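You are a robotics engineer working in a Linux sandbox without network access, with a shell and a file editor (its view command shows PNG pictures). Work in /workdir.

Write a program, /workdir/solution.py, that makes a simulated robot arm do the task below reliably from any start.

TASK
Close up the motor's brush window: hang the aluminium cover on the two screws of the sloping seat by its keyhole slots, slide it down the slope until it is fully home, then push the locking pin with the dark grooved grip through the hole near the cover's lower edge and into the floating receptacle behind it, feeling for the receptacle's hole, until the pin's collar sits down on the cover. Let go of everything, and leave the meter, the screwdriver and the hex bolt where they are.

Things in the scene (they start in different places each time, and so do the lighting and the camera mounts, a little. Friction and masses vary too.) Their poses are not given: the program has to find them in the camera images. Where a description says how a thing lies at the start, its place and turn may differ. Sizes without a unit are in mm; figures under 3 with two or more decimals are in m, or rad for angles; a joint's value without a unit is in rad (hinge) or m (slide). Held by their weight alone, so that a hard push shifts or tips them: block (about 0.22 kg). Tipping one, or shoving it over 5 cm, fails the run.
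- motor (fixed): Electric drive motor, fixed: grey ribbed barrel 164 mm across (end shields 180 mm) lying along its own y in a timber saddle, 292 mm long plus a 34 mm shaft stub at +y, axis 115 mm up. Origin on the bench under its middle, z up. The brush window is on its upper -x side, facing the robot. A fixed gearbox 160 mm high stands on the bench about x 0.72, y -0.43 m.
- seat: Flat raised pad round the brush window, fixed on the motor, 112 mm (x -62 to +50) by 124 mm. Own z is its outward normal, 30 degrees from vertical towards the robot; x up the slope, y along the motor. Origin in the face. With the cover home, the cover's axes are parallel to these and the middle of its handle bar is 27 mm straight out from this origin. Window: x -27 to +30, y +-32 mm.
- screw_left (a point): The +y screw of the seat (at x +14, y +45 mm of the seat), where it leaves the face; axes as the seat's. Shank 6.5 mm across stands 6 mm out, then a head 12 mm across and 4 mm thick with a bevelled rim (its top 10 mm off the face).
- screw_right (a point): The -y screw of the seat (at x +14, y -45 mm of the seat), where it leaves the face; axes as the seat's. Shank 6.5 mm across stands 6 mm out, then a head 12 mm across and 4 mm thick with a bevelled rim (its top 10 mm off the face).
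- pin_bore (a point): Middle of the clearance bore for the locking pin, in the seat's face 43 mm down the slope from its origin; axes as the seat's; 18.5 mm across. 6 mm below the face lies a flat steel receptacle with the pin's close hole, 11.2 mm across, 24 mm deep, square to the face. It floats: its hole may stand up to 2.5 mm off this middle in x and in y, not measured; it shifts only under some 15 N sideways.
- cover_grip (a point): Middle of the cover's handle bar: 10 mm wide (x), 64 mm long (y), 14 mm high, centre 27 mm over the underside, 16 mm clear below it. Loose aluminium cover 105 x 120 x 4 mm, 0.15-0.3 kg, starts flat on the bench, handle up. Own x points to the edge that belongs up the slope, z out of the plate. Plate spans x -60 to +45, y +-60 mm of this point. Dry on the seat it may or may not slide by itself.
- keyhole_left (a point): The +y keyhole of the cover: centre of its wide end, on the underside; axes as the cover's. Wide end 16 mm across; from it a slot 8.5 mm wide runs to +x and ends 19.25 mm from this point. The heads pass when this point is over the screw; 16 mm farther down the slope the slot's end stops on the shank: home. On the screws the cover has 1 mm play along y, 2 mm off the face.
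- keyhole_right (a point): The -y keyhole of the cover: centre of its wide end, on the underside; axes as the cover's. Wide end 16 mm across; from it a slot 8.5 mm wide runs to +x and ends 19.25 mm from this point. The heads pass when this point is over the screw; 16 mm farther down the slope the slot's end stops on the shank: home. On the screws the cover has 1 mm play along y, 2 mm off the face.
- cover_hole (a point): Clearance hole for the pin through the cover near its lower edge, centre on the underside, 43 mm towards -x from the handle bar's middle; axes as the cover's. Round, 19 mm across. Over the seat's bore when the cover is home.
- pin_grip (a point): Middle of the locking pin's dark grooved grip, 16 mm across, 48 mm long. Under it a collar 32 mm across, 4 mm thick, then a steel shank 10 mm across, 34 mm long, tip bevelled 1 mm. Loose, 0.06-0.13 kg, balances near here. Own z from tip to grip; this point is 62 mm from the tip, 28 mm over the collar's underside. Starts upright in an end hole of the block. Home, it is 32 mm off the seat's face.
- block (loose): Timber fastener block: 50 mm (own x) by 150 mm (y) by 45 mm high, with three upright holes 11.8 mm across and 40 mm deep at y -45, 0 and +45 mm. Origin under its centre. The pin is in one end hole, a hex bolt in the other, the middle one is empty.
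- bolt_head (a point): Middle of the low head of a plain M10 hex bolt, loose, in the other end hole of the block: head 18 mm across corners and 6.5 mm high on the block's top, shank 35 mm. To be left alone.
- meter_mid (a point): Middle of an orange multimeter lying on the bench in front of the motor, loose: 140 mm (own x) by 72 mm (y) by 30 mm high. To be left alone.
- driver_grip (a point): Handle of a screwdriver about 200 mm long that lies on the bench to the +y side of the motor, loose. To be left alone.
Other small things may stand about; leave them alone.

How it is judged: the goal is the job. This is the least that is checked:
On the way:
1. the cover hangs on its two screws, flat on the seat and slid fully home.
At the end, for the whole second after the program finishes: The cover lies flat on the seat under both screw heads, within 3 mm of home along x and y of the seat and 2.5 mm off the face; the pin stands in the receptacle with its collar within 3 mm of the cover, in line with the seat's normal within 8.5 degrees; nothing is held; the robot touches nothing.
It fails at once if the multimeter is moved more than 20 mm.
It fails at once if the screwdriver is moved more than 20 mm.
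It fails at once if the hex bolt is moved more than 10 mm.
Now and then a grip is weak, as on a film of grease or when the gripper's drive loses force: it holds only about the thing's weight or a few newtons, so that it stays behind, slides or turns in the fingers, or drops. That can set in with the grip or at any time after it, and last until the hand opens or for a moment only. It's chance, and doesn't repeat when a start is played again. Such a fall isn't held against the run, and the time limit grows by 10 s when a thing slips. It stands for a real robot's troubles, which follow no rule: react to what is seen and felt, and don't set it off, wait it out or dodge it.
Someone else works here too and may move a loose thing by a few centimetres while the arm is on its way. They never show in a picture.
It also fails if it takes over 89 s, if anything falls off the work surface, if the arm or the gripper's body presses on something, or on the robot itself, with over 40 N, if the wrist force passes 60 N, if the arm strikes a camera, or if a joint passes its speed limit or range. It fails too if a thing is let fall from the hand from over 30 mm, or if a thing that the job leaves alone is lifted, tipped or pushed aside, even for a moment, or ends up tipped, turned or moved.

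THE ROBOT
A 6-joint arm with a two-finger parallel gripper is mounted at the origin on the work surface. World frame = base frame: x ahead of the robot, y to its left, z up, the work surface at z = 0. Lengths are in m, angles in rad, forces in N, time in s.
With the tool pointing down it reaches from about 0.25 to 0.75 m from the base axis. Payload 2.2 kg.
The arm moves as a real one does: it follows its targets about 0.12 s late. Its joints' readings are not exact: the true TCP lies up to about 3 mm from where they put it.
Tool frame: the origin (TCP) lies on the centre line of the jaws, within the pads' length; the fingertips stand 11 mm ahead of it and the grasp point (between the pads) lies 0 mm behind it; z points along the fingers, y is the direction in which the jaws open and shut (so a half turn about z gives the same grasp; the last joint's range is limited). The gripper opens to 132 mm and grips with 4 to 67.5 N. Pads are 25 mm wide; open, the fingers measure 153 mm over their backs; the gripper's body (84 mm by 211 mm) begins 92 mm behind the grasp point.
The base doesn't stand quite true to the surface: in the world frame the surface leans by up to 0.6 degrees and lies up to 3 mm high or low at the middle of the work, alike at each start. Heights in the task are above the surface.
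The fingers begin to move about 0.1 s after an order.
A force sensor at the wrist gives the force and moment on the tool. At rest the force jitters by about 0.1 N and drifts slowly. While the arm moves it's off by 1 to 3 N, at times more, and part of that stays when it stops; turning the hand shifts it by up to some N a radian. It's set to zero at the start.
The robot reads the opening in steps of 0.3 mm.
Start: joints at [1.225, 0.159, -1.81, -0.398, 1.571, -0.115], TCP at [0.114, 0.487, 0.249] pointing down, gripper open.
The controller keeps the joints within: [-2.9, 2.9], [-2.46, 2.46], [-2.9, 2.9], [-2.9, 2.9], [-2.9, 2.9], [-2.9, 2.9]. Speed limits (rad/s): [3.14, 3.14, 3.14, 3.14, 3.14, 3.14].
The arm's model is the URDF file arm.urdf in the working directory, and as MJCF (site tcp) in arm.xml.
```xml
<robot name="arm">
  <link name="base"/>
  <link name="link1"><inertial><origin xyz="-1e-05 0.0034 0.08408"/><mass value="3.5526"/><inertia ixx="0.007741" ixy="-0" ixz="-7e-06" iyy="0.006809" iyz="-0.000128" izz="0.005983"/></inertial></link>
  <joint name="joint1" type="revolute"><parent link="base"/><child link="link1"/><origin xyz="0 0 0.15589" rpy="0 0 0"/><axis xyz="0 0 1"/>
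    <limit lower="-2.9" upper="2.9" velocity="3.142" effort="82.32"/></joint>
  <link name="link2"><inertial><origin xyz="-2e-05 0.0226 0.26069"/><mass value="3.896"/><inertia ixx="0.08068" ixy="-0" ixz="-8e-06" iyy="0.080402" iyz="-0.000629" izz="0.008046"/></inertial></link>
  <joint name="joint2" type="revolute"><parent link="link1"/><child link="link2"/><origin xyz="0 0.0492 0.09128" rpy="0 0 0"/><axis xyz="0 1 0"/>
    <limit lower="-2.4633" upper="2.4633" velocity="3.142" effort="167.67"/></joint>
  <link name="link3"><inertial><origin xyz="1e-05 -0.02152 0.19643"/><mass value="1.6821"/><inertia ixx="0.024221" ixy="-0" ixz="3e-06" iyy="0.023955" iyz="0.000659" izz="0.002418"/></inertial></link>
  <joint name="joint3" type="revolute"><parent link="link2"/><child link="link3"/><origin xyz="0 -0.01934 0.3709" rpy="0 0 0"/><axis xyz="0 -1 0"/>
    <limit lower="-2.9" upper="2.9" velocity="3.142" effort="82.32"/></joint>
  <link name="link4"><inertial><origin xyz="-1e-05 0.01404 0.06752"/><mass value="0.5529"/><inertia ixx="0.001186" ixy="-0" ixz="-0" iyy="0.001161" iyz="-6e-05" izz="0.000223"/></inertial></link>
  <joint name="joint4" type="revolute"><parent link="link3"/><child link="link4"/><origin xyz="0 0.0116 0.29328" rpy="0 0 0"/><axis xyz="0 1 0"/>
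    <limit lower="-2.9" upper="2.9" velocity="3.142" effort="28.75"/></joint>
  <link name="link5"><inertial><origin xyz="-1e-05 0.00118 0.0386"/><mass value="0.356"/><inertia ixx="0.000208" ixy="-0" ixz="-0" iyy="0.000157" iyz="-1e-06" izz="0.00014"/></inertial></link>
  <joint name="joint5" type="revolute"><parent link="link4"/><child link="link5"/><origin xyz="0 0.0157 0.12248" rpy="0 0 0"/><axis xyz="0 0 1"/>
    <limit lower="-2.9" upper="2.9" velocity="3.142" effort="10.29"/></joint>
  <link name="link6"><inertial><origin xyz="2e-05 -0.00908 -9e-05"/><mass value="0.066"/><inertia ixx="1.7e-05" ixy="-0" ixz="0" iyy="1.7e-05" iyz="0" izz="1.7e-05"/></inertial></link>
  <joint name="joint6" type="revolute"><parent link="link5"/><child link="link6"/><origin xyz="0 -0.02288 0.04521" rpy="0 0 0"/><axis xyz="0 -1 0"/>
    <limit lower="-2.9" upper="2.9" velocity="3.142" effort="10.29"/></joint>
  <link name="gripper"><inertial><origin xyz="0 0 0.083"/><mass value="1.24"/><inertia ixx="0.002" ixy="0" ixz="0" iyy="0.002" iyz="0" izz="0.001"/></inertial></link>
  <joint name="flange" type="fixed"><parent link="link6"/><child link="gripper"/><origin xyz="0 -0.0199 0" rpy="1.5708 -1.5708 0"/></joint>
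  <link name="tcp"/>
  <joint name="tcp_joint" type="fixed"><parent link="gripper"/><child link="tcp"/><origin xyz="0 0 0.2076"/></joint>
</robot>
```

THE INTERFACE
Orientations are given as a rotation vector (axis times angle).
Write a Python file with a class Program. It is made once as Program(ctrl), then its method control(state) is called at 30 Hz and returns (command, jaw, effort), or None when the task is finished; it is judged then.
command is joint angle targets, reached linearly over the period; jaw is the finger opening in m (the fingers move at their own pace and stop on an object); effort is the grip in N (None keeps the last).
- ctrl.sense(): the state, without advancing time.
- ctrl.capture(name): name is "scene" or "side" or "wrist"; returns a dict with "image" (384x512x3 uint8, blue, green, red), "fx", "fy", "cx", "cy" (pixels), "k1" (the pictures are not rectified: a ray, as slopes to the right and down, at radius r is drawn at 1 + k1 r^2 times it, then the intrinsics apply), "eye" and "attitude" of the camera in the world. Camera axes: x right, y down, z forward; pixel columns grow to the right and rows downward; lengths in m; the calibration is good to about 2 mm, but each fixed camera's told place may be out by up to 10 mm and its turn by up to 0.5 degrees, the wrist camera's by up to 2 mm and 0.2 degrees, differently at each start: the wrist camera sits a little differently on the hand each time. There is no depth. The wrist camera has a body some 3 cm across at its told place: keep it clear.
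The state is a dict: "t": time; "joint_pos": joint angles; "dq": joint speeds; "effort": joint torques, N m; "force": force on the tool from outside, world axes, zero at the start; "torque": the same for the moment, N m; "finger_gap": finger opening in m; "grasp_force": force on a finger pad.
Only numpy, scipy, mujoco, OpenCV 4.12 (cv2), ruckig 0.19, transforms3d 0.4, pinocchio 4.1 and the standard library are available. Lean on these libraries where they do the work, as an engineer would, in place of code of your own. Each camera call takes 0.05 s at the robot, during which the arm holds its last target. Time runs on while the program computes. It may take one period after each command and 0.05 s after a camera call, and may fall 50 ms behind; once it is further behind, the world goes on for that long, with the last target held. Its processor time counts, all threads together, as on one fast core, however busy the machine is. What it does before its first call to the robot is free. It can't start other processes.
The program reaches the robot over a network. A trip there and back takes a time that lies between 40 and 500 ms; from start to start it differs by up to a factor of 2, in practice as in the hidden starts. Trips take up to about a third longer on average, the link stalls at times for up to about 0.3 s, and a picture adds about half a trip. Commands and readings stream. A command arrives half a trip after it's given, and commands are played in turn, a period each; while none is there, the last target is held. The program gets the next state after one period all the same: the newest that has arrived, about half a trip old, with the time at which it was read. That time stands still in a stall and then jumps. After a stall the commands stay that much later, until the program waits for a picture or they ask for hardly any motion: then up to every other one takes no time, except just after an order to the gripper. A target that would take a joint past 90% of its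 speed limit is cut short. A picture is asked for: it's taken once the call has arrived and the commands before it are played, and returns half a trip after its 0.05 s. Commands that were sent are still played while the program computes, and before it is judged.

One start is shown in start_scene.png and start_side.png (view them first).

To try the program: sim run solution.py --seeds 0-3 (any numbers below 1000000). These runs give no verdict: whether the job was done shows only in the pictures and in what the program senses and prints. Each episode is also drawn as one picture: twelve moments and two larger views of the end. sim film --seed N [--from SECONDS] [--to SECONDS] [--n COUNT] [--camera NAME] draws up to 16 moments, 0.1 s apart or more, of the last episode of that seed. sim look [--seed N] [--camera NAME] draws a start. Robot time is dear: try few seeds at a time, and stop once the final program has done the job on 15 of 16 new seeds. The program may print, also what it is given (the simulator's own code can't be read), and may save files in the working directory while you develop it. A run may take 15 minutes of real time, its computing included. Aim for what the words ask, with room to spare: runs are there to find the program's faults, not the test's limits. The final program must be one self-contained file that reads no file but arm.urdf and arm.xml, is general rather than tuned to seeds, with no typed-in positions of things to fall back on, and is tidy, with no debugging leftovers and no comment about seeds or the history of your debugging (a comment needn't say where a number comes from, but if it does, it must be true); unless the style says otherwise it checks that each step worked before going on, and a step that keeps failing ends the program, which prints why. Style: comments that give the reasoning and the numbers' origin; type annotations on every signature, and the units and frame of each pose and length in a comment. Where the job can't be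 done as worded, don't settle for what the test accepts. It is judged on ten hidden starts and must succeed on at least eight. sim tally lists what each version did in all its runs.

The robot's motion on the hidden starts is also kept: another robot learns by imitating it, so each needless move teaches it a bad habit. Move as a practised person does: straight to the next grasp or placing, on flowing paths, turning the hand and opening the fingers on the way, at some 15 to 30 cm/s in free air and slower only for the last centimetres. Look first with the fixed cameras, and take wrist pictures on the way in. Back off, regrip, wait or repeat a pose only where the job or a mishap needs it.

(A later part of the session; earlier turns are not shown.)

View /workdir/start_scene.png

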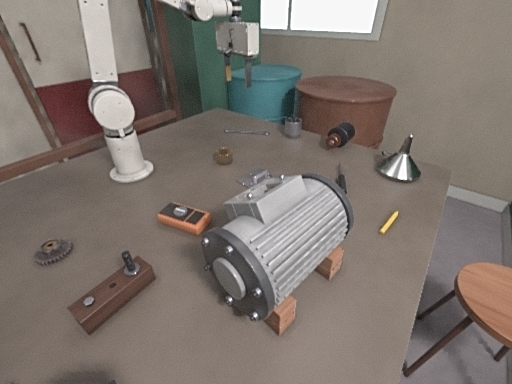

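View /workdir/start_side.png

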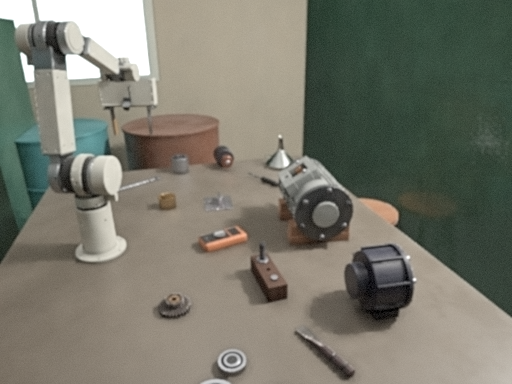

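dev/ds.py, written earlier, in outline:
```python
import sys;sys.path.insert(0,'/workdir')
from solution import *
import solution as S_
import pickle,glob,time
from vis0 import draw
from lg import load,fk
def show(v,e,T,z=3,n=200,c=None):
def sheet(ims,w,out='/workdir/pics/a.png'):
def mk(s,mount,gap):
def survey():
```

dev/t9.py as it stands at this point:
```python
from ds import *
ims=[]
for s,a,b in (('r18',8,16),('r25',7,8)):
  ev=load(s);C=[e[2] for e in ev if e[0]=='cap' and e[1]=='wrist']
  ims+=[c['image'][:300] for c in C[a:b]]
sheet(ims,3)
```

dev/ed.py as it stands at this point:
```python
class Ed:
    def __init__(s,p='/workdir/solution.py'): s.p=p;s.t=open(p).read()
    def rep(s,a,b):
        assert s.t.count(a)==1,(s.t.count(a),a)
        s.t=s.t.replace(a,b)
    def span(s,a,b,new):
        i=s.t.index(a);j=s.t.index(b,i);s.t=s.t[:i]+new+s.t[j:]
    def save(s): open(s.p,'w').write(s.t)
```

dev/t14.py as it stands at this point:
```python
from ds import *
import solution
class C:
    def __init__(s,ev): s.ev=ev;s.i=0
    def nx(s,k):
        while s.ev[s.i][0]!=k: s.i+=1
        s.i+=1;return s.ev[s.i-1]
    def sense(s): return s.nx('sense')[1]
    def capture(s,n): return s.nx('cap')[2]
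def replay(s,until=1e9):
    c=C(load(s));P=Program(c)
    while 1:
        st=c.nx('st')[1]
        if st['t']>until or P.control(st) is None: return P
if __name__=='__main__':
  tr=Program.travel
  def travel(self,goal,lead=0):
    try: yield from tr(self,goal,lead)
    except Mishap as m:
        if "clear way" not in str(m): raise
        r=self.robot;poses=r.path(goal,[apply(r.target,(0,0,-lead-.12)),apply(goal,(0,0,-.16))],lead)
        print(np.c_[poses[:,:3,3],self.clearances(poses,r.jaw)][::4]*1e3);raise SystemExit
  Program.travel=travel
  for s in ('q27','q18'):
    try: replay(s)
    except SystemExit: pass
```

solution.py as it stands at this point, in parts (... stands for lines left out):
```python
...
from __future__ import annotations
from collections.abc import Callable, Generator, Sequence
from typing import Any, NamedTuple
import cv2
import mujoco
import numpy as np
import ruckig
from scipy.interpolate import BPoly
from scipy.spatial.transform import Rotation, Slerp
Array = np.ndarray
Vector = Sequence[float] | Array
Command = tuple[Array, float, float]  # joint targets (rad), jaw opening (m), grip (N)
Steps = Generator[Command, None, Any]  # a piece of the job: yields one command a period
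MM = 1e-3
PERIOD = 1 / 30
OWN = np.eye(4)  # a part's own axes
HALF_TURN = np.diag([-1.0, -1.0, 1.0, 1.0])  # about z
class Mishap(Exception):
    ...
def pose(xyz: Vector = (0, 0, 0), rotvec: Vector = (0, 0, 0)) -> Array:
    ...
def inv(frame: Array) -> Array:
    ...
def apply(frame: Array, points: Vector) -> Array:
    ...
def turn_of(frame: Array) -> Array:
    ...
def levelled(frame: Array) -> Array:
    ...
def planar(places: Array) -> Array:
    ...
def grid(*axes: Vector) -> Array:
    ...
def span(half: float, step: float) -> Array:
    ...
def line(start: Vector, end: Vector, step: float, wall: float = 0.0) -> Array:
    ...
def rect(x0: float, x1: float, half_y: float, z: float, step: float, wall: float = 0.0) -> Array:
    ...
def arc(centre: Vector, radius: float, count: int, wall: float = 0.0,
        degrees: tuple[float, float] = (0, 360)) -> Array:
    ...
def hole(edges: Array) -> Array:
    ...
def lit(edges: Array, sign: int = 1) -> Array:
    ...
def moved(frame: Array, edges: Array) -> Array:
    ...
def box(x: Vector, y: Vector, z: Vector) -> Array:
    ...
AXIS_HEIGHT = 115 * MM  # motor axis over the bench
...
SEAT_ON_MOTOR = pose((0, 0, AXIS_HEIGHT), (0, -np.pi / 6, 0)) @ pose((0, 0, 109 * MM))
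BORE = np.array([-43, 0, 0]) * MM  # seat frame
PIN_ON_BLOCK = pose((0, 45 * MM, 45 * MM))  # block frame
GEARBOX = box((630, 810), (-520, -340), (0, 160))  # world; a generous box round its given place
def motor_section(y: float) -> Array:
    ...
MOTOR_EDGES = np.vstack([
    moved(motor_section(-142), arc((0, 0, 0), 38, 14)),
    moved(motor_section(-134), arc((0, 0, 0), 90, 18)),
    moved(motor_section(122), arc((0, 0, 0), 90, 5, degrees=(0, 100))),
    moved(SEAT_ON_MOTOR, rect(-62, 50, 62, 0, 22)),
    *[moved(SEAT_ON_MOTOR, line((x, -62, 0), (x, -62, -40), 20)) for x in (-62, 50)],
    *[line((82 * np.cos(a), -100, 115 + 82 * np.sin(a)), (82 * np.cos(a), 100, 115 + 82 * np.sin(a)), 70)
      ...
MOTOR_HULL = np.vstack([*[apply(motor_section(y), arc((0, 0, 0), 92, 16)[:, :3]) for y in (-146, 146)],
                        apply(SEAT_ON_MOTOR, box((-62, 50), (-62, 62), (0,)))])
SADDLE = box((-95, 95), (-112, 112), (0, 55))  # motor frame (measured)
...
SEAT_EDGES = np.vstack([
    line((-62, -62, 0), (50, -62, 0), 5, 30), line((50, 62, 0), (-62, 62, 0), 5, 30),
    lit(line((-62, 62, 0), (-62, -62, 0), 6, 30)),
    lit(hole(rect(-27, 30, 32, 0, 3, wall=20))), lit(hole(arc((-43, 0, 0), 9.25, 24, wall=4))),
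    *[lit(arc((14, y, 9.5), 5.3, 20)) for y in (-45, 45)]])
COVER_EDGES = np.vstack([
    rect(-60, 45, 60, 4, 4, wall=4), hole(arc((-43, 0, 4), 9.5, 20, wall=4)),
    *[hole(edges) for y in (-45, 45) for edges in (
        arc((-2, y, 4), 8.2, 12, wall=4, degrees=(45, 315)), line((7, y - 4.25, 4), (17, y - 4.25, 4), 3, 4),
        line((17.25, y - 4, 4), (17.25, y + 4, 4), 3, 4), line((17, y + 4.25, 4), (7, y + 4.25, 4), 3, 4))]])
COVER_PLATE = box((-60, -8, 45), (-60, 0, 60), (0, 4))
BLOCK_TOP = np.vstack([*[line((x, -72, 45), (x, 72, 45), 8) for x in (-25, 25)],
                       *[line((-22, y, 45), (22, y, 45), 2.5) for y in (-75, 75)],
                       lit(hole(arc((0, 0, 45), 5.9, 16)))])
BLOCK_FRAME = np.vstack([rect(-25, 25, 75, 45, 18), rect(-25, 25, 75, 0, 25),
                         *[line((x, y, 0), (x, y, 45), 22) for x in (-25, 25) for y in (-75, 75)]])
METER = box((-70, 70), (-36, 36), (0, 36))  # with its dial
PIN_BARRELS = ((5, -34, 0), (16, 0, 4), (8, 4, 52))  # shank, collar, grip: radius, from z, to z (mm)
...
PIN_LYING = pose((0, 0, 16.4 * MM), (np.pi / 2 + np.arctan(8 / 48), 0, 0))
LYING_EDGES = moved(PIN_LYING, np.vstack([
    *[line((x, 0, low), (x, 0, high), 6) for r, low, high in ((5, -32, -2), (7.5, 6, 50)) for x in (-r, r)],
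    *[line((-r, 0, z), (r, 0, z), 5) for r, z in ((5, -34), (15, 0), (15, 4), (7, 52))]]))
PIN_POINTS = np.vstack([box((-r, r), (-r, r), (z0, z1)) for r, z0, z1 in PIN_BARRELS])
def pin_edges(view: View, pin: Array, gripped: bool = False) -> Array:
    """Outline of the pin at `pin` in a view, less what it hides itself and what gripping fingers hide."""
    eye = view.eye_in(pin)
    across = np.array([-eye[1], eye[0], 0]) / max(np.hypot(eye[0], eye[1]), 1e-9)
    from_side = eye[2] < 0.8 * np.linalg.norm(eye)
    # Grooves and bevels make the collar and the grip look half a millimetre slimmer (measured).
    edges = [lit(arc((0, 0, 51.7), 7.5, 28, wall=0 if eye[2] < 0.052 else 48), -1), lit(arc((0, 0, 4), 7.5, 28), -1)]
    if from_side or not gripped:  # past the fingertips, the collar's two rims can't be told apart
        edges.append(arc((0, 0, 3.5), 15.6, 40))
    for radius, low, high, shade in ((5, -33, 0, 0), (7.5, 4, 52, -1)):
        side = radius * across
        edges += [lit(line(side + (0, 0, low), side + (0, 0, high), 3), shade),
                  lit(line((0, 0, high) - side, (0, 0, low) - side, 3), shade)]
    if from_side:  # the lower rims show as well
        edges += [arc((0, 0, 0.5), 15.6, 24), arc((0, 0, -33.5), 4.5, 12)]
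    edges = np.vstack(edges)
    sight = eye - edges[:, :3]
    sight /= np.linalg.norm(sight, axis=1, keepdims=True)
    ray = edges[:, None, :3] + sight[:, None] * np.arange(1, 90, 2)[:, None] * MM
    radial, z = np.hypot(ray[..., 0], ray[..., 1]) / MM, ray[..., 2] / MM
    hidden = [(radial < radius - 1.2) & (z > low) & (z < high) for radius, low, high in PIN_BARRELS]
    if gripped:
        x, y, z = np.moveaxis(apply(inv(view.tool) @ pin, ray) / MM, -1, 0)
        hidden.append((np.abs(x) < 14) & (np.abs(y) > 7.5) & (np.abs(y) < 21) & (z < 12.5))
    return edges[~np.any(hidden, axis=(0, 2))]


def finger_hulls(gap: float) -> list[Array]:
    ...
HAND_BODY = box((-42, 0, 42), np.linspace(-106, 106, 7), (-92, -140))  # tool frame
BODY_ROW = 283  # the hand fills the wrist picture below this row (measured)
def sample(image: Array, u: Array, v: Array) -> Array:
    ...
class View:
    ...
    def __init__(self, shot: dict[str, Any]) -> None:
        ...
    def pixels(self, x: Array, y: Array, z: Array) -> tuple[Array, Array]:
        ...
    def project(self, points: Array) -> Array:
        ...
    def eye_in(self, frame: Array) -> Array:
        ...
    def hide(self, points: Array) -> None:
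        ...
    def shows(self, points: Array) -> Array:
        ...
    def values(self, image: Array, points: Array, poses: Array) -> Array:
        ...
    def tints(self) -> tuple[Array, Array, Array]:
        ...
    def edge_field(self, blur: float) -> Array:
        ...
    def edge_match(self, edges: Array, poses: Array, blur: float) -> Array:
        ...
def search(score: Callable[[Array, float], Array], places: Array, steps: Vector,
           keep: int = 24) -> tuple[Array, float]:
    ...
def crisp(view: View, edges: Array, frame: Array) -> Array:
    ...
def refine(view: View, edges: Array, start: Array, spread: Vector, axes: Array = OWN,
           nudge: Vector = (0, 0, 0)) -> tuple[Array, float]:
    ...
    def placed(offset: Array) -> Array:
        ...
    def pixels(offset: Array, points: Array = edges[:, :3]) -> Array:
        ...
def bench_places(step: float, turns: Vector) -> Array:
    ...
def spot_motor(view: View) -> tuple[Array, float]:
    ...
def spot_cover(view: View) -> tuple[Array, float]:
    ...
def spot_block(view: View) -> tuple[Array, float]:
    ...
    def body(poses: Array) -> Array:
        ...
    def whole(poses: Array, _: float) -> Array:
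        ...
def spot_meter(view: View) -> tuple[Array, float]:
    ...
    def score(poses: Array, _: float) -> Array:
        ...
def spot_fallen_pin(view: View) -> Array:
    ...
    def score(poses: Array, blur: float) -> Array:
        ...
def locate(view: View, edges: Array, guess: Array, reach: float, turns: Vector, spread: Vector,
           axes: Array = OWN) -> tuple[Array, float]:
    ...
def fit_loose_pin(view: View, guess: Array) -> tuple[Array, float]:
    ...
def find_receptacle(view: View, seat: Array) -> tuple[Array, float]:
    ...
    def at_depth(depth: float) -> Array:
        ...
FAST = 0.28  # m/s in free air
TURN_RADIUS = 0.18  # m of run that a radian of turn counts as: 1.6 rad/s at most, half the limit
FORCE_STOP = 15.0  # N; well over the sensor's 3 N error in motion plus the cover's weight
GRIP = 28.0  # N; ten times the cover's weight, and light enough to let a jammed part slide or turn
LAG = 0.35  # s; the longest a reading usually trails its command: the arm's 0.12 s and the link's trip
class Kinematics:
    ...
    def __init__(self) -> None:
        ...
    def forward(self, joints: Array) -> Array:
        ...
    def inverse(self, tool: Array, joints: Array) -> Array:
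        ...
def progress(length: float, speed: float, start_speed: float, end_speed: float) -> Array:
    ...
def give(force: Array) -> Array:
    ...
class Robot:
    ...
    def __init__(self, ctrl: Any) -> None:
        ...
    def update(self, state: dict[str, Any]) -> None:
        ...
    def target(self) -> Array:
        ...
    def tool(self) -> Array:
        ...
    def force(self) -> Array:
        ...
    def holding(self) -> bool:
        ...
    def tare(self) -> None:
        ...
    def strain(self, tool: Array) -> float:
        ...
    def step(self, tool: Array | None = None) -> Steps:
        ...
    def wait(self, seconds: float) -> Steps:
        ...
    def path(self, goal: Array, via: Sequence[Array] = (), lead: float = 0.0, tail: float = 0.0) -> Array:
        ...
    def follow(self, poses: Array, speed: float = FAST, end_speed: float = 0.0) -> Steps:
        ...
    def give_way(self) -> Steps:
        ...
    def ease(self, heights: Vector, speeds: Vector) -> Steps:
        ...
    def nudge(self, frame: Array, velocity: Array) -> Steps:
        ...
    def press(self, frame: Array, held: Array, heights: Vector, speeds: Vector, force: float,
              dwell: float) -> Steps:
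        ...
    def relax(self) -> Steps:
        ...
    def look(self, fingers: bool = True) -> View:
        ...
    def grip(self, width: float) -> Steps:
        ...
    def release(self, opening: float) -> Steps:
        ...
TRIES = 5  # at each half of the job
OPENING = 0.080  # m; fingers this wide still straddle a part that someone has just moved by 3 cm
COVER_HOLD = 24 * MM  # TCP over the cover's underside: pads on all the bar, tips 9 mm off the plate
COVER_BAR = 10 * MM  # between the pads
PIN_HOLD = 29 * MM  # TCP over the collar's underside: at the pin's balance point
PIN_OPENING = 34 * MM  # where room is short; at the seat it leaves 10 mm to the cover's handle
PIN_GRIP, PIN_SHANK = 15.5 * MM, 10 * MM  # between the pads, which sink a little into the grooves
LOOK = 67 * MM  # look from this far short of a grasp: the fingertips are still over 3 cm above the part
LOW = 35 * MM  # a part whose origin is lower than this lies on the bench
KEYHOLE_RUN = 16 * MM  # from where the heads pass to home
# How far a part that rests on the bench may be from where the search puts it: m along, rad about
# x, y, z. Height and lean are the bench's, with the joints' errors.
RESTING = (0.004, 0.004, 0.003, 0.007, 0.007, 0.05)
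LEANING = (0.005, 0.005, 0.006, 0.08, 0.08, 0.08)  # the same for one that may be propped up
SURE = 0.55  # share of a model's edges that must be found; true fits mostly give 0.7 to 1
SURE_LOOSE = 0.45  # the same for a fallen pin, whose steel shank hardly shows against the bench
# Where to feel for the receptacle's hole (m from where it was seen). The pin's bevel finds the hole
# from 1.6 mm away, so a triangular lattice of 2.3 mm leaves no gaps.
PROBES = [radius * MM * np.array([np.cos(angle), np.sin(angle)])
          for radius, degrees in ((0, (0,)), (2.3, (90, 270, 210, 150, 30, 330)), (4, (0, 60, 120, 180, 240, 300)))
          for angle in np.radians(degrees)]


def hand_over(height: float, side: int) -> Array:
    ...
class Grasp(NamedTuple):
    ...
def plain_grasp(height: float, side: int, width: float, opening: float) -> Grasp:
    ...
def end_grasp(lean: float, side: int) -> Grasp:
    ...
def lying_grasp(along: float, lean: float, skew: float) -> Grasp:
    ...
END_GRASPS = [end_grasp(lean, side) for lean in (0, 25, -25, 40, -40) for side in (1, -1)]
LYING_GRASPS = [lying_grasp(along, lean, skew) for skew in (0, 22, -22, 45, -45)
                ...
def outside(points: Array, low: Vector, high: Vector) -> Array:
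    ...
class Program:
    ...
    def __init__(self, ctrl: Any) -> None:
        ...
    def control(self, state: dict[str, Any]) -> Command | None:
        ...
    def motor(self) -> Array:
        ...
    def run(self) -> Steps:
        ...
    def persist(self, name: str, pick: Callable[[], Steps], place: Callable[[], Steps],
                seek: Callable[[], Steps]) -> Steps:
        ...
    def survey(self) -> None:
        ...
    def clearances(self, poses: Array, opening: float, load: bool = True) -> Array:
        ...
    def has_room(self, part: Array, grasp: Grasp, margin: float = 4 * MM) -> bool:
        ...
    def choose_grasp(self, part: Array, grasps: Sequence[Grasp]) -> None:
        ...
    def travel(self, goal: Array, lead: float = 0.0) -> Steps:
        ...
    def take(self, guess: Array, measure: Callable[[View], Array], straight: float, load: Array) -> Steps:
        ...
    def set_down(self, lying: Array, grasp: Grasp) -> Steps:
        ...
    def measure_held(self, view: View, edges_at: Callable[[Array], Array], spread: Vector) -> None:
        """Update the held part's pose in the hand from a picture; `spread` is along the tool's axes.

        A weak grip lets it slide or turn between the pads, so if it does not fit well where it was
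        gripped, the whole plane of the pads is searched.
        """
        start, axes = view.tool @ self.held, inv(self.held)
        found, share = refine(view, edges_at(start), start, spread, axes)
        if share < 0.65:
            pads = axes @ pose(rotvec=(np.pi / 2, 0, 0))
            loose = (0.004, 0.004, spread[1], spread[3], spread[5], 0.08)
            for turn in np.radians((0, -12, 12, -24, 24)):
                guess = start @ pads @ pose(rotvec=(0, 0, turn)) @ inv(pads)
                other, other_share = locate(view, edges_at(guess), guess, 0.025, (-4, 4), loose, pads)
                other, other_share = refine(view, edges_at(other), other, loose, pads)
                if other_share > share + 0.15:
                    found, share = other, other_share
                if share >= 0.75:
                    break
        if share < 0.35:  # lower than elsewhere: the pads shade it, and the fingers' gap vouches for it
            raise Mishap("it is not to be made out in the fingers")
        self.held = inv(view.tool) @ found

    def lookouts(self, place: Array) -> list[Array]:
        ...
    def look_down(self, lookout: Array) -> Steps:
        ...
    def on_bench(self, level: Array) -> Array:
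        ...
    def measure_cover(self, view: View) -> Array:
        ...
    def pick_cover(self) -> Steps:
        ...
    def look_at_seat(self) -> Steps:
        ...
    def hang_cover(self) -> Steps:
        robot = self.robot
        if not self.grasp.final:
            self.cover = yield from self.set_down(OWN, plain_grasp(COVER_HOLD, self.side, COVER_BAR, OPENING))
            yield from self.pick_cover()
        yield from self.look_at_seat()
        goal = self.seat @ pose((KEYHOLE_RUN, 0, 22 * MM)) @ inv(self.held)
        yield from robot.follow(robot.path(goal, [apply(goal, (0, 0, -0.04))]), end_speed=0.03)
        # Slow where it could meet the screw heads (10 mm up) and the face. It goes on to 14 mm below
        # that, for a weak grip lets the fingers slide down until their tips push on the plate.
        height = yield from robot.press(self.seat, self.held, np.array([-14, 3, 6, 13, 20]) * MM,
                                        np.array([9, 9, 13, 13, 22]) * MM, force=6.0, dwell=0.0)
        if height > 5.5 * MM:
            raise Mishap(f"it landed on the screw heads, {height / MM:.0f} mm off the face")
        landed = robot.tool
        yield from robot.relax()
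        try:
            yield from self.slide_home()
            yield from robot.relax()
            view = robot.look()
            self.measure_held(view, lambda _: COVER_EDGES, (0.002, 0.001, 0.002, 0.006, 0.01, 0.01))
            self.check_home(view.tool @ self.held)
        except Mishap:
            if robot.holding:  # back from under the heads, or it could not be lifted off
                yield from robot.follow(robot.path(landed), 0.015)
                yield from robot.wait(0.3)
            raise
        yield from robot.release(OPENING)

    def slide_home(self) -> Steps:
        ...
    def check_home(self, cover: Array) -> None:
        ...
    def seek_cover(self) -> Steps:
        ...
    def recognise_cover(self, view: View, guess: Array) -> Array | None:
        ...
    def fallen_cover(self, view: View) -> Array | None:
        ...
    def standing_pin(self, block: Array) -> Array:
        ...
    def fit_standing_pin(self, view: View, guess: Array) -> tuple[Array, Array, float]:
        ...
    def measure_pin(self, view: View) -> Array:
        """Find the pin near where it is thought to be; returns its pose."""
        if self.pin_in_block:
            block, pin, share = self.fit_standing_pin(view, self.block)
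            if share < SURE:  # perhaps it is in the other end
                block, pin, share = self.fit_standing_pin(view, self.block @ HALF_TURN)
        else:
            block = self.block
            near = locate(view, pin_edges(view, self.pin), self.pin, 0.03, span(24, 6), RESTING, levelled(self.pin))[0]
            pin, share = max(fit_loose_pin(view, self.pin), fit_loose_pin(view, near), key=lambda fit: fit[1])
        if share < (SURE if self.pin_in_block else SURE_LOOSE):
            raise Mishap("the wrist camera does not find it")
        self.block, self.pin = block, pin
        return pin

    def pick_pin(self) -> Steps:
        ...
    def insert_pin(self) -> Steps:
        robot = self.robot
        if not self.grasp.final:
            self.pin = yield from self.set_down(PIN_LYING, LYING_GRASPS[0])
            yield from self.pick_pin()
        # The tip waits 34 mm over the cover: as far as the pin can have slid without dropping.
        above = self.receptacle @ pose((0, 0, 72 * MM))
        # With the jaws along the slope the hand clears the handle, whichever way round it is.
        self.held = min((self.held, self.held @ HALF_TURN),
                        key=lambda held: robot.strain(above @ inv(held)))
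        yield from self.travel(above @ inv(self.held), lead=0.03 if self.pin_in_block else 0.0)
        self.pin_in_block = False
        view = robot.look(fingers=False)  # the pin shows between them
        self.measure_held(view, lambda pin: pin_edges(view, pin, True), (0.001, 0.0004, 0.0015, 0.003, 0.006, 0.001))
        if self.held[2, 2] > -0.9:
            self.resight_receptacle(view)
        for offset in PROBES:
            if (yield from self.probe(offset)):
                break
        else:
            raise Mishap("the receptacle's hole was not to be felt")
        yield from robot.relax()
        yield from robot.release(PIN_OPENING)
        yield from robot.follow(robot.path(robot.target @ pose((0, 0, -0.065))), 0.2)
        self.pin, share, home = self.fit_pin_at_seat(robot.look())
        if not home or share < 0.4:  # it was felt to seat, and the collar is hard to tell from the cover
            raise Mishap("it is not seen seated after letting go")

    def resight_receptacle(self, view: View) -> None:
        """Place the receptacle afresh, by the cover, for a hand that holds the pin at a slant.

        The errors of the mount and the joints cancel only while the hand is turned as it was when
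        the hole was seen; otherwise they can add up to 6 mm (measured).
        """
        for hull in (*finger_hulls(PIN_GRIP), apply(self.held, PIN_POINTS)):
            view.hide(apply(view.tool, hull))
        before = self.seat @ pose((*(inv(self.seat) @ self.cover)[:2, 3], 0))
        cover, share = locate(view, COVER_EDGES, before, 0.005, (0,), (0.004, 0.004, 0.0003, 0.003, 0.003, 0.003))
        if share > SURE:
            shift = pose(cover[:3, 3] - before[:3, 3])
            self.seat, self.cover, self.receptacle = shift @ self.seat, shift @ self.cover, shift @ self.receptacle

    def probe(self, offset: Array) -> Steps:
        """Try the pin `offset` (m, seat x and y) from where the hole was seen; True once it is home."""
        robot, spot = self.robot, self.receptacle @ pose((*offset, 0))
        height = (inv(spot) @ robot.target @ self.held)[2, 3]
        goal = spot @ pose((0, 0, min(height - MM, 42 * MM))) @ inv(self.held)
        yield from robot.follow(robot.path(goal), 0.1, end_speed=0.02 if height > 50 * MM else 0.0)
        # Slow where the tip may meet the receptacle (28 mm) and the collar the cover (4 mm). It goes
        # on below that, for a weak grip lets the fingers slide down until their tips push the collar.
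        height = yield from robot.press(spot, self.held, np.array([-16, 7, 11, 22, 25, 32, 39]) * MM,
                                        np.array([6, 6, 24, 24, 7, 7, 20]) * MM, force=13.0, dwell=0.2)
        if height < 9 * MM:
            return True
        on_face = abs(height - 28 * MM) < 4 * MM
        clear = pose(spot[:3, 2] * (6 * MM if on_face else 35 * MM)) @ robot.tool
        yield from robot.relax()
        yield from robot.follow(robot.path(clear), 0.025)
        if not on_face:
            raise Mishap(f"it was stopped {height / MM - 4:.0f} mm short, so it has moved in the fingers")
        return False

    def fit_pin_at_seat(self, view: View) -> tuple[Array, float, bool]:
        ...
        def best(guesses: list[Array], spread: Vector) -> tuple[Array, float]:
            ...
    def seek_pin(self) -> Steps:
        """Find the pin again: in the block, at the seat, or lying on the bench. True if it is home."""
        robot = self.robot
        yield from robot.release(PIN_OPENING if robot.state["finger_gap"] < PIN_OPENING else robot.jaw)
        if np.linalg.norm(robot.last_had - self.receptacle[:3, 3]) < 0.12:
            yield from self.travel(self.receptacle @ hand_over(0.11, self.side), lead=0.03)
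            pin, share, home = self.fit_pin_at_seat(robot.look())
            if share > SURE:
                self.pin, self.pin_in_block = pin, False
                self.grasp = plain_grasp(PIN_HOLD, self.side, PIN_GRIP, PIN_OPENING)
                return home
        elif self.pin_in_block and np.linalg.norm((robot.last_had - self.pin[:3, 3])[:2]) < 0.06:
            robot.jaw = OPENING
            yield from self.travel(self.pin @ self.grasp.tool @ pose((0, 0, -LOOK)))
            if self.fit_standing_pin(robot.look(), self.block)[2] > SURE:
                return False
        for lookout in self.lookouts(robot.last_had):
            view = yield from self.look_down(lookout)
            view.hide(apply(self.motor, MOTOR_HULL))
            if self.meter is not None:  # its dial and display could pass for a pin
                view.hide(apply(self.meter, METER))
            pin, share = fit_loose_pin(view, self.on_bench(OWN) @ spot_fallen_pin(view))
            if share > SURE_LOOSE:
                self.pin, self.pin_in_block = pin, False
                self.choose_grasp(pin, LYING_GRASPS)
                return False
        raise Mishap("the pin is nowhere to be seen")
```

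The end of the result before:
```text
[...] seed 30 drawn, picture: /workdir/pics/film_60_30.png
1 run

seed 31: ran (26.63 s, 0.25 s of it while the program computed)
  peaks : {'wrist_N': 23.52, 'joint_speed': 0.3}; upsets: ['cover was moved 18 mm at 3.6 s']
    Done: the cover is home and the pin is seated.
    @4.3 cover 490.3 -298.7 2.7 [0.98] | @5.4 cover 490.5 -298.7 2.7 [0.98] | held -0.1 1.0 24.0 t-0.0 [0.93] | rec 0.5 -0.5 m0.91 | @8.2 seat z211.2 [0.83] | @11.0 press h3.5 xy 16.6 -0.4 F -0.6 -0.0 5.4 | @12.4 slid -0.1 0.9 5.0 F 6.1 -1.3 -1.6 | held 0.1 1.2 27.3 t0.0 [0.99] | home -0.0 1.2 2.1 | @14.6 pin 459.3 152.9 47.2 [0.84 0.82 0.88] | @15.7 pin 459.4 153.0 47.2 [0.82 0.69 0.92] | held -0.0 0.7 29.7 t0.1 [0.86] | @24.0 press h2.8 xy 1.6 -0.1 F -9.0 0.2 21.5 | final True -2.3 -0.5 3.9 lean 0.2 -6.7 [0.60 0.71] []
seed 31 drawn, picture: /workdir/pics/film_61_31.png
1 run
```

```bash
cd /workdir/dev && cp ../data/L29.pkl ../data/Lr29.pkl; cp ../data/L30.pkl ../data/Lr30.pkl; cp ../data/L18.pkl ../data/Ls18.pkl; cat > t9.py <<'E'
from ds import *
ims=[]
for s,a,b in (('r29',7,10),('r30',7,10),('s18',12,15)):
  ev=load(s);C=[e[2] for e in ev if e[0]=='cap' and e[1]=='wrist']
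  ims+=[c['image'][:300] for c in C[a:b]]
sheet(ims,3)
E
python3 t9.py
```

View /workdir/pics/a.png

View /workdir/pics/film_59_29.png

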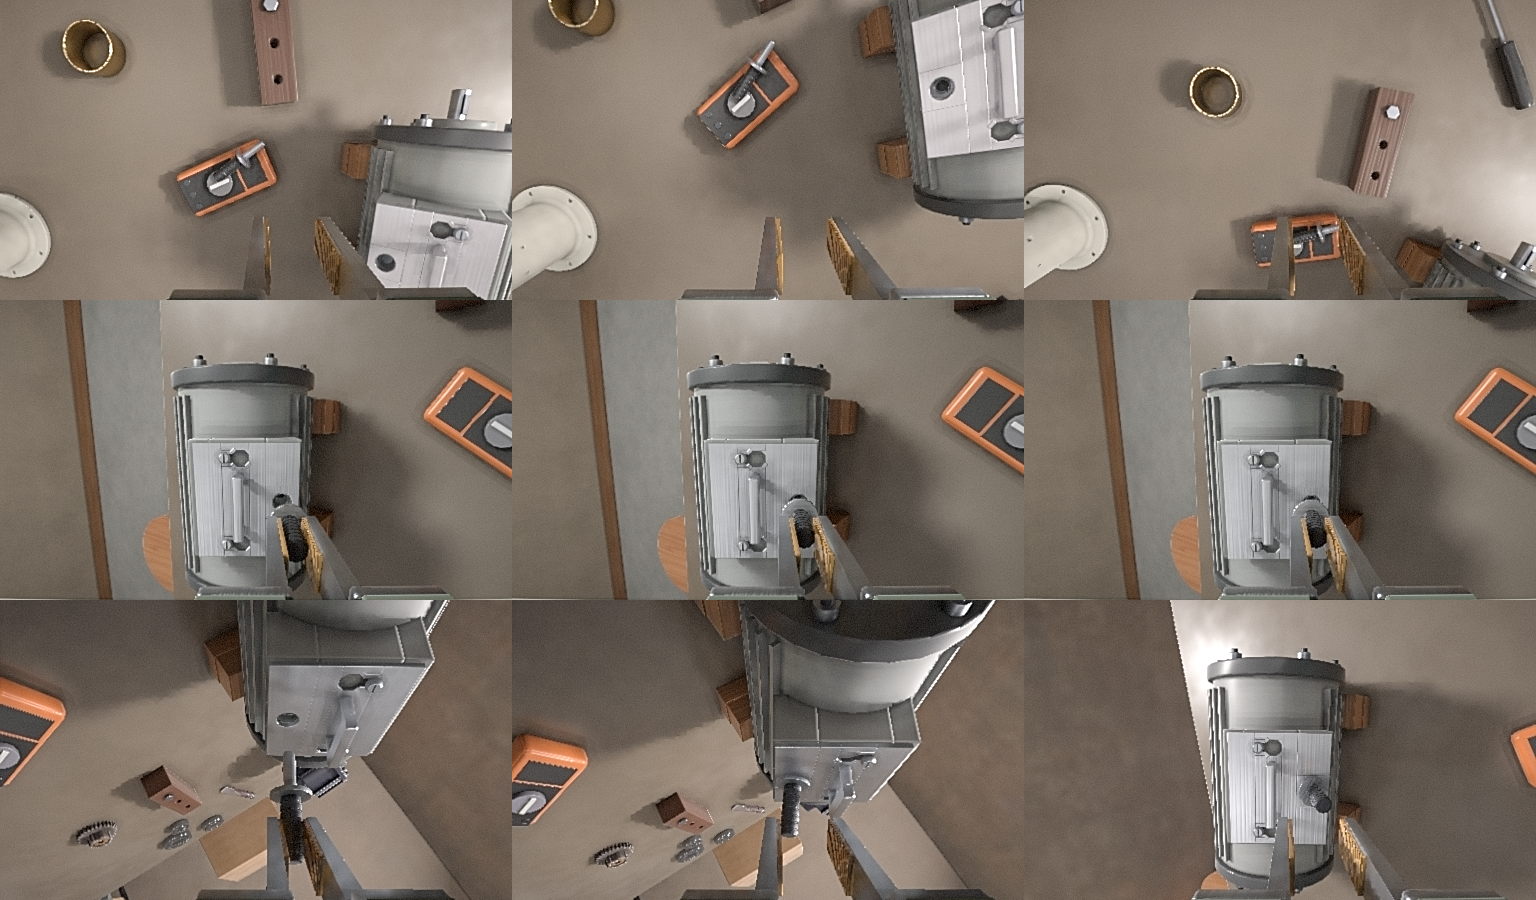

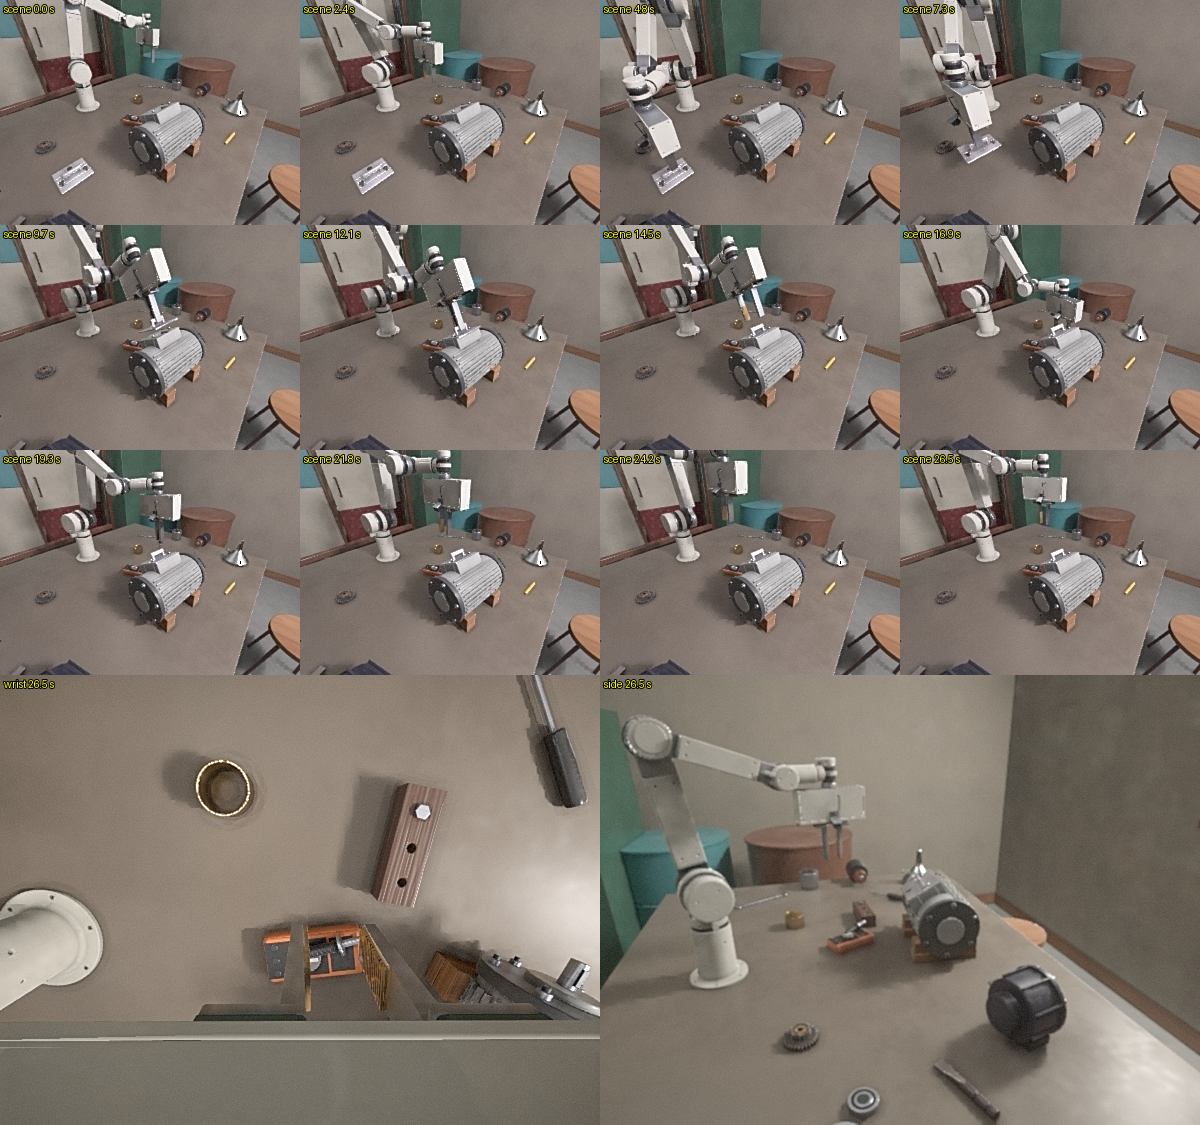

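```bash
cd /workdir/dev && cat > e8.py <<'E'
from ed import Ed
e=Ed()
e.rep('''            for turn in np.radians((0, -12, 12, -24, 24)):
                guess = start @ pads @ pose(rotvec=(0, 0, turn)) @ inv(pads)
''','''            for turn, slide in grid(np.radians((0, -12, 12, -24, 24)), np.array([0, 10, 20]) * MM):
                guess = start @ pads @ pose((0, slide, 0), (0, 0, turn)) @ inv(pads)  # it slides outwards
''')
e.rep("locate(view, edges_at(guess), guess, 0.025, (-4, 4), loose, pads)","locate(view, edges_at(guess), guess, 0.015, (-4, 4), loose, pads)")
e.rep("                if share >= 0.75:\n","                if share >= 0.8:\n")
e.span("        view = robot.look(fingers=False)  # the pin","        yield from robot.relax()\n        yield from robot.release(PIN_OPENING)",'''        view = self.sight_held_pin()
        slanted = self.held[2, 2] > -0.9
        receptacle = self.resight_receptacle(view) if slanted else self.receptacle
        for count, offset in enumerate(PROBES):
            if count == 1:  # a pin that slid down the fingers and went home feels just like one that missed
                before = self.held[:3, 3]
                self.sight_held_pin()
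                if np.linalg.norm(self.held[:3, 3] - before) > 5 * MM and (yield from self.probe(receptacle)):
                    break
            if (yield from self.probe(receptacle @ pose((*offset, 0)))):
                break
        else:
            raise Mishap("the receptacle's hole was not to be felt")
''')
e.rep('''        self.pin, share, home = self.fit_pin_at_seat(robot.look())
        if not home''','''        if slanted:
            yield from self.travel(self.receptacle @ hand_over(PIN_HOLD + LOOK, self.side))
        self.pin, share, home = self.fit_pin_at_seat(robot.look())
        if not home''')
e.rep("robot.target @ pose((0, 0, -0.065))","robot.target @ pose((0, 0, -LOOK))")
e.rep('''    def resight_receptacle(self, view: View) -> None:
        """Place the receptacle afresh, by the cover, for a hand that holds the pin at a slant.
''','''    def sight_held_pin(self) -> View:
        """Update the pin's pose in the hand from a new picture, which is returned."""
        view = self.robot.look(fingers=False)  # the pin shows between them
        self.measure_held(view, lambda pin: pin_edges(view, pin, True), (0.001, 0.0004, 0.0015, 0.003, 0.006, 0.001))
        return view

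    def resight_receptacle(self, view: View) -> Array:
        """The receptacle's pose, placed afresh by the cover, for a hand that holds the pin at a slant.
''')
e.span("        if share > SURE:\n            shift =","        height = (inv(spot)",'''        return pose(cover[:3, 3] - before[:3, 3]) @ self.receptacle if share > FAIRLY_SURE else self.receptacle

    def probe(self, spot: Array) -> Steps:
        """Push the pin along the z axis of `spot`, a pose in the seat's face; True once it is home."""
        robot = self.robot
''')
e.t=e.t.replace("SURE_LOOSE","FAIRLY_SURE")
e.rep('''SURE = 0.55  # share of a model's edges that must be found; true fits mostly give 0.7 to 1
''','''SURE = 0.55  # share of a model's edges that must be found; true fits mostly give 0.7 to 1
FAIRLY_SURE = 0.45  # the same for a fallen pin or a slanting view, which give 0.5 to 0.8
''')
e.save()
E
python3 e8.py; grep -n "FAIRLY_SURE" ../solution.py; cat > t18.py <<'E'
from t14 import *
import types
out=[]
for s in ['r30',3,6,9,10,11,12,13,14,15,16,17,19,'26','31']:
    ev=load(s);L=ev[-1][1];V=[]
    for e in ev:
        if e[0] in('st','sense'): st=e[1]
        if e[0]=='cap' and e[1]=='wrist':
            if not V: mount=inv(fk(st['joint_pos']))@View(e[2]).pose;V.append(None)
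            elif 13e-3<st['finger_gap']<17.5e-3:
                v=View(e[2]);v.tool=v.pose@inv(mount);v.clear[BODY_ROW:]=0;V.append(v)
    r=[]
    for v in V[1:]:
        P=types.SimpleNamespace(held=pose((0,L['held'][1,3],0))@inv(hand_over(PIN_HOLD,1)));t=time.process_time()
        Program.measure_held(P,v,lambda pin: pin_edges(v,pin,True),(0.001, 0.0004, 0.0015, 0.003, 0.006, 0.001))
        r+=[np.round(P.held[:3,3]*1e3,1),round(np.degrees(P.held[0,2]),1),round(time.process_time()-t,2)]
    print(s,*r)
E
OPENBLAS_NUM_THREADS=1 python3 t18.py
```

```text
813:FAIRLY_SURE = 0.45  # the same for a fallen pin or a slanting view, which give 0.5 to 0.8
814:FAIRLY_SURE = 0.45  # the same for a fallen pin, whose steel shank hardly shows against the bench
1266:        if share < (SURE if self.pin_in_block else FAIRLY_SURE):
1336:        return pose(cover[:3, 3] - before[:3, 3]) @ self.receptacle if share > FAIRLY_SURE else self.receptacle
1404:            if share > FAIRLY_SURE:
r30 [-0.40 -0.70 28.50] 0.0 0.01 [ 4.70 -0.80 32.00] -10.5 0.9 [-3.30 -0.60 51.30] 2.5 0.17
3 [ 0.20 -1.70 30.40] 0.1 0.01
6 [-0.00 -0.50 29.30] 0.0 0.01
9 [-0.20  0.20 28.90] 0.0 0.01
10 [ 0.20 -2.60 29.60] 0.0 0.96
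11 [-0.60  0.00 28.50] 0.0 0.01
12 [ 0.10 -1.30 29.90] 0.1 0.01
13 [-0.20 -0.10 30.10] 0.1 0.01
14 [ 0.50  0.30 28.70] 0.0 0.95
15 [ 1.00 -2.20 29.10] -0.1 0.01
16 [ 0.10 -1.20 29.90] 0.1 0.01
17 [ 0.80 -1.20 29.40] 0.0 0.01
19 [ 0.10 -2.20 28.90] -0.1 0.01
26 [-0.10 -1.20 28.80] 0.0 0.01
31 [-0.10  0.50 29.80] 0.1 0.01
```

```bash
cd /workdir/dev && sed -i '814d' ../solution.py && cat > t19.py <<'E'
from ds import *
def views(s):
    ev=load(s);L=ev[-1][1];V=[]
    for e in ev:
        if e[0] in('st','sense'): st=e[1]
        if e[0]=='cap' and e[1]=='wrist':
            if not V: mount=inv(fk(st['joint_pos']))@View(e[2]).pose;V.append(None)
            elif 13e-3<st['finger_gap']<17.5e-3:
                v=View(e[2]);v.tool=v.pose@inv(mount);v.clear[BODY_ROW:]=0;V.append(v)
    return V[1:],pose((0,L['held'][1,3],0))@inv(hand_over(PIN_HOLD,1))
if __name__=='__main__':
  ims=[]
  for s,i in (('r30',0),('r30',1),('r30',2),(10,0),(14,0)):
    V,H=views(s);v=V[i];row=[];best=(0,)
    for sl in range(0,30,3):
        g=v.tool@pose((0,0,sl*MM))@H
        T,q=refine(v,pin_edges(v,g,True),g,(0.002, 0.0004, 0.002, 0.003, 0.02, 0.001),inv(H))
        h=inv(v.tool)@T;row.append('%.0f/%.0f:%.2f'%(h[0,3]*1e3,h[2,3]*1e3,q))
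        if q>best[0]: best=(q,T)
    print(s,i,*row);ims.append(show(v,pin_edges(v,best[1],True),best[1],z=5,n=100))
  sheet(ims,3)
E
OPENBLAS_NUM_THREADS=1 python3 t19.py
```

View /workdir/pics/a.png

```text
r30 0 -0/28:0.81 -1/30:0.81 -2/32:0.78 -2/34:0.61 -1/41:0.44 -1/44:0.33 2/47:0.38 1/50:0.32 -0/53:0.34 -1/56:0.41
r30 1 -2/29:0.53 -0/32:0.56 2/36:0.56 1/39:0.53 1/41:0.61 0/46:0.50 -1/48:0.49 -1/50:0.53 -2/52:0.53 -3/54:0.49
r30 2 -2/29:0.61 1/34:0.42 1/36:0.44 0/39:0.61 -0/41:0.61 -1/46:0.72 -1/49:0.76 -2/50:0.79 -2/52:0.74 -3/54:0.72
10 0 0/30:0.68 -1/32:0.71 -1/34:0.65 -2/36:0.50 -3/39:0.46 -3/43:0.31 -1/47:0.25 -1/50:0.30 -1/53:0.27 -1/56:0.18
14 0 1/28:0.59 -0/30:0.51 -1/32:0.50 -1/35:0.24 2/40:0.24 3/44:0.29 2/47:0.35 2/50:0.37 1/52:0.36 1/55:0.28
```

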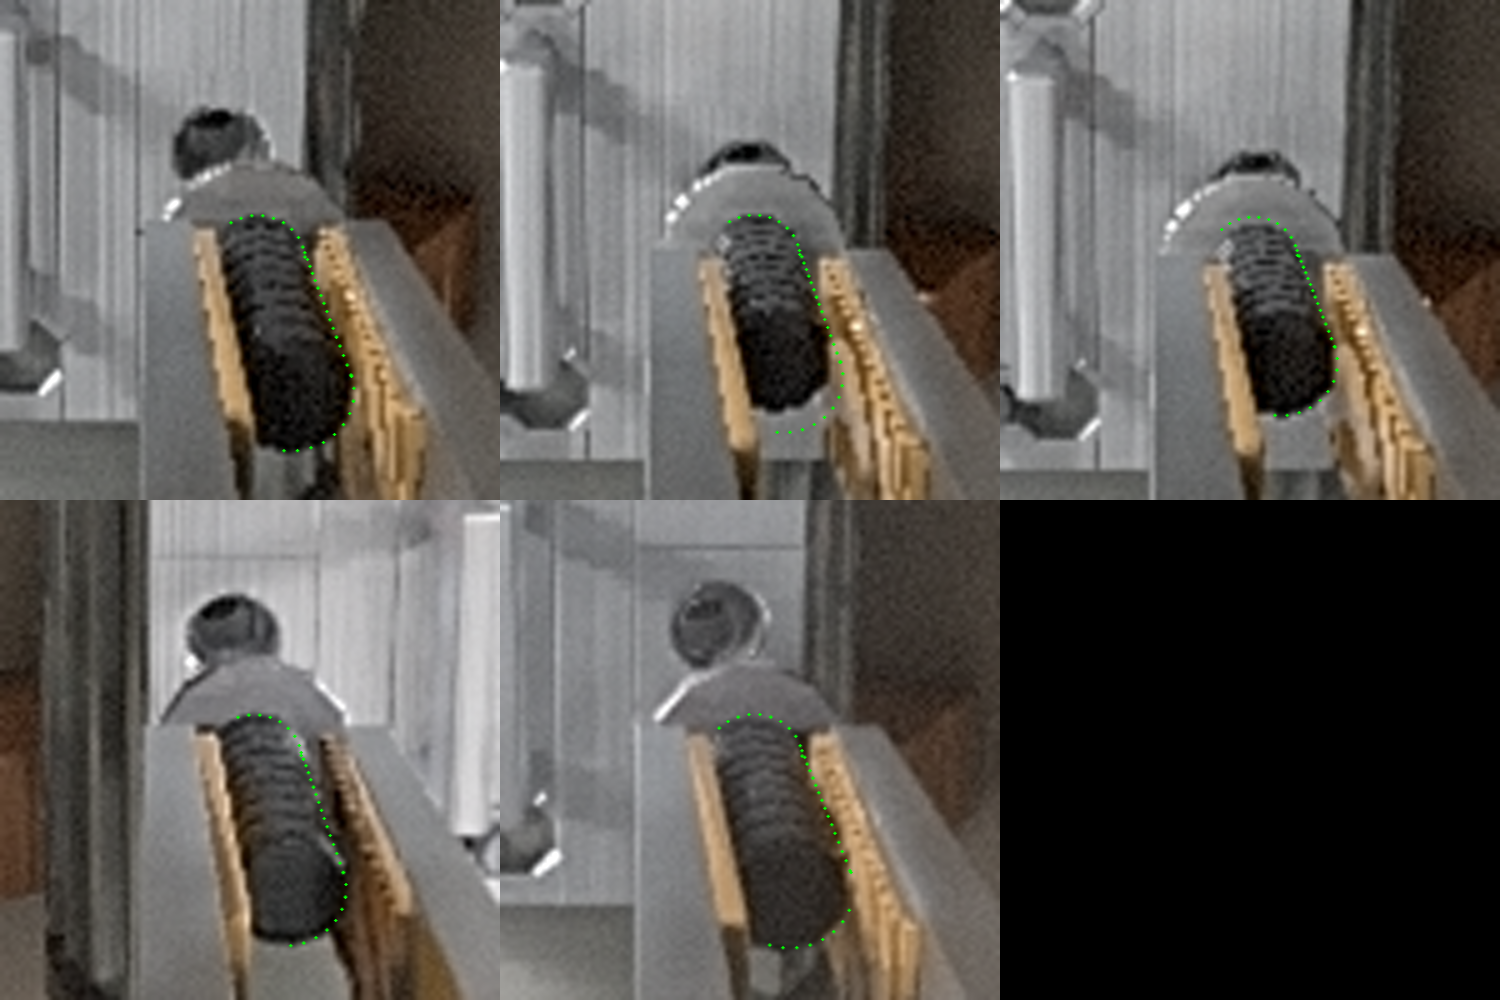

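```bash
cd /workdir/dev && cat > e9.py <<'E'
from ed import Ed
e=Ed()
e.rep('''    for radius, low, high, shade in ((5, -33, 0, 0), (7.5, 4, 52, -1)):
        side = radius * across
        edges += [lit(line(side + (0, 0, low), side + (0, 0, high), 3), shade),
                  lit(line((0, 0, high) - side, (0, 0, low) - side, 3), shade)]
''','''    step = 3 if from_side else 7  # seen from the end, its sides are short and fit however far it has slid
    for radius, low, high, shade in ((5, -33, 0, 0), (7.5, 4, 52, -1)):
        side = radius * across
        edges += [lit(line(side + (0, 0, low), side + (0, 0, high), step), shade),
                  lit(line((0, 0, high) - side, (0, 0, low) - side, step), shade)]
''')
e.save()
E
cp ../solution.py /tmp/pre9.py; python3 e9.py; cat > t20.py <<'E'
from t19 import *
for s,i in [('r30',0),('r30',1),('r30',2)]+[(s,0) for s in (3,6,9,10,11,12,13,14,15,16,17,19,26,31)]:
    V,H=views(s);v=V[i];row=[]
    g=v.tool@H;T,q=refine(v,pin_edges(v,g,True),g,(0.001, 0.0004, 0.0015, 0.003, 0.006, 0.001),inv(H));h=inv(v.tool)@T
    row.append('TIGHT %.1f/%.1f/%.1f:%.2f n%d  '%(*h[:3,3]*1e3,q,len(crisp(v,pin_edges(v,g,True),g))))
    for sl in (0,7,14,22):
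        g=v.tool@pose((0,0,sl*MM))@H
        T,q=locate(v,pin_edges(v,g,True),g,0.0,(0,),(0.002, 0.001, 0.002, 0.02, 0.02, 0.001),inv(H))
        h=inv(v.tool)@T;row.append('%.0f/%.0f:%.2f'%(h[0,3]*1e3,h[2,3]*1e3,q))
    print(s,i,*row)
E
OPENBLAS_NUM_THREADS=1 python3 t20.py
```

```text
r30 0 TIGHT -0.4/-0.7/28.5:0.81 n27   -1/29:0.81 -3/35:0.78 -6/43:0.52 -8/51:0.61
r30 1 TIGHT -1.1/-0.8/28.4:0.48 n27   4/29:0.59 2/35:0.46 2/43:0.54 -2/51:0.86
r30 2 TIGHT -0.6/-0.9/28.8:0.37 n27   4/29:0.65 5/36:0.81 2/43:0.73 -3/52:0.75
3 0 TIGHT 0.2/-1.7/30.4:0.81 n27   1/29:0.96 -2/36:1.00 -4/42:1.00 -6/49:0.89
6 0 TIGHT -0.0/-0.5/29.3:0.93 n27   -0/29:0.96 -2/35:0.96 -5/42:0.69 -5/52:0.59
9 0 TIGHT -0.2/0.2/28.9:0.74 n27   -0/29:0.70 -3/36:0.33 -6/42:0.52 -7/50:0.32
10 0 TIGHT 0.3/-2.5/29.6:0.68 n25   0/29:0.76 -2/36:0.80 -4/42:0.58 3/51:0.39
11 0 TIGHT -0.6/-0.0/28.5:0.89 n28   -1/29:0.89 -3/35:0.86 -5/42:0.61 2/51:0.41
12 0 TIGHT 0.1/-1.3/29.9:0.78 n27   0/29:0.77 -2/36:0.73 -4/43:0.77 -7/51:0.79
13 0 TIGHT -0.2/-0.1/30.1:0.72 n29   0/29:0.71 -2/35:0.78 -4/42:0.78 2/51:0.43
14 0 TIGHT 0.2/0.1/28.8:0.64 n28   0/29:0.57 -2/35:0.55 -5/43:0.52 -8/50:0.63
15 0 TIGHT 0.9/-2.2/29.2:0.80 n25   1/29:0.80 -1/35:0.64 -3/42:0.52 -6/50:0.46
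16 0 TIGHT 0.1/-1.2/29.9:0.81 n27   0/29:0.85 -2/35:0.81 -4/42:0.77 3/51:0.38
17 0 TIGHT 0.8/-1.2/29.5:0.93 n27   1/29:1.00 -1/35:0.96 -3/42:0.81 -6/51:0.71
19 0 TIGHT 0.1/-2.2/28.9:1.00 n25   0/29:1.00 -2/35:1.00 -4/42:0.73 -7/51:0.78
26 0 TIGHT -0.1/-1.2/28.9:0.74 n27   -0/29:0.73 -2/35:0.70 -5/42:0.58 2/51:0.28
31 0 TIGHT -0.0/0.5/29.7:0.90 n20   0/29:0.90 -2/35:0.95 -5/42:0.73 -7/50:0.62
```

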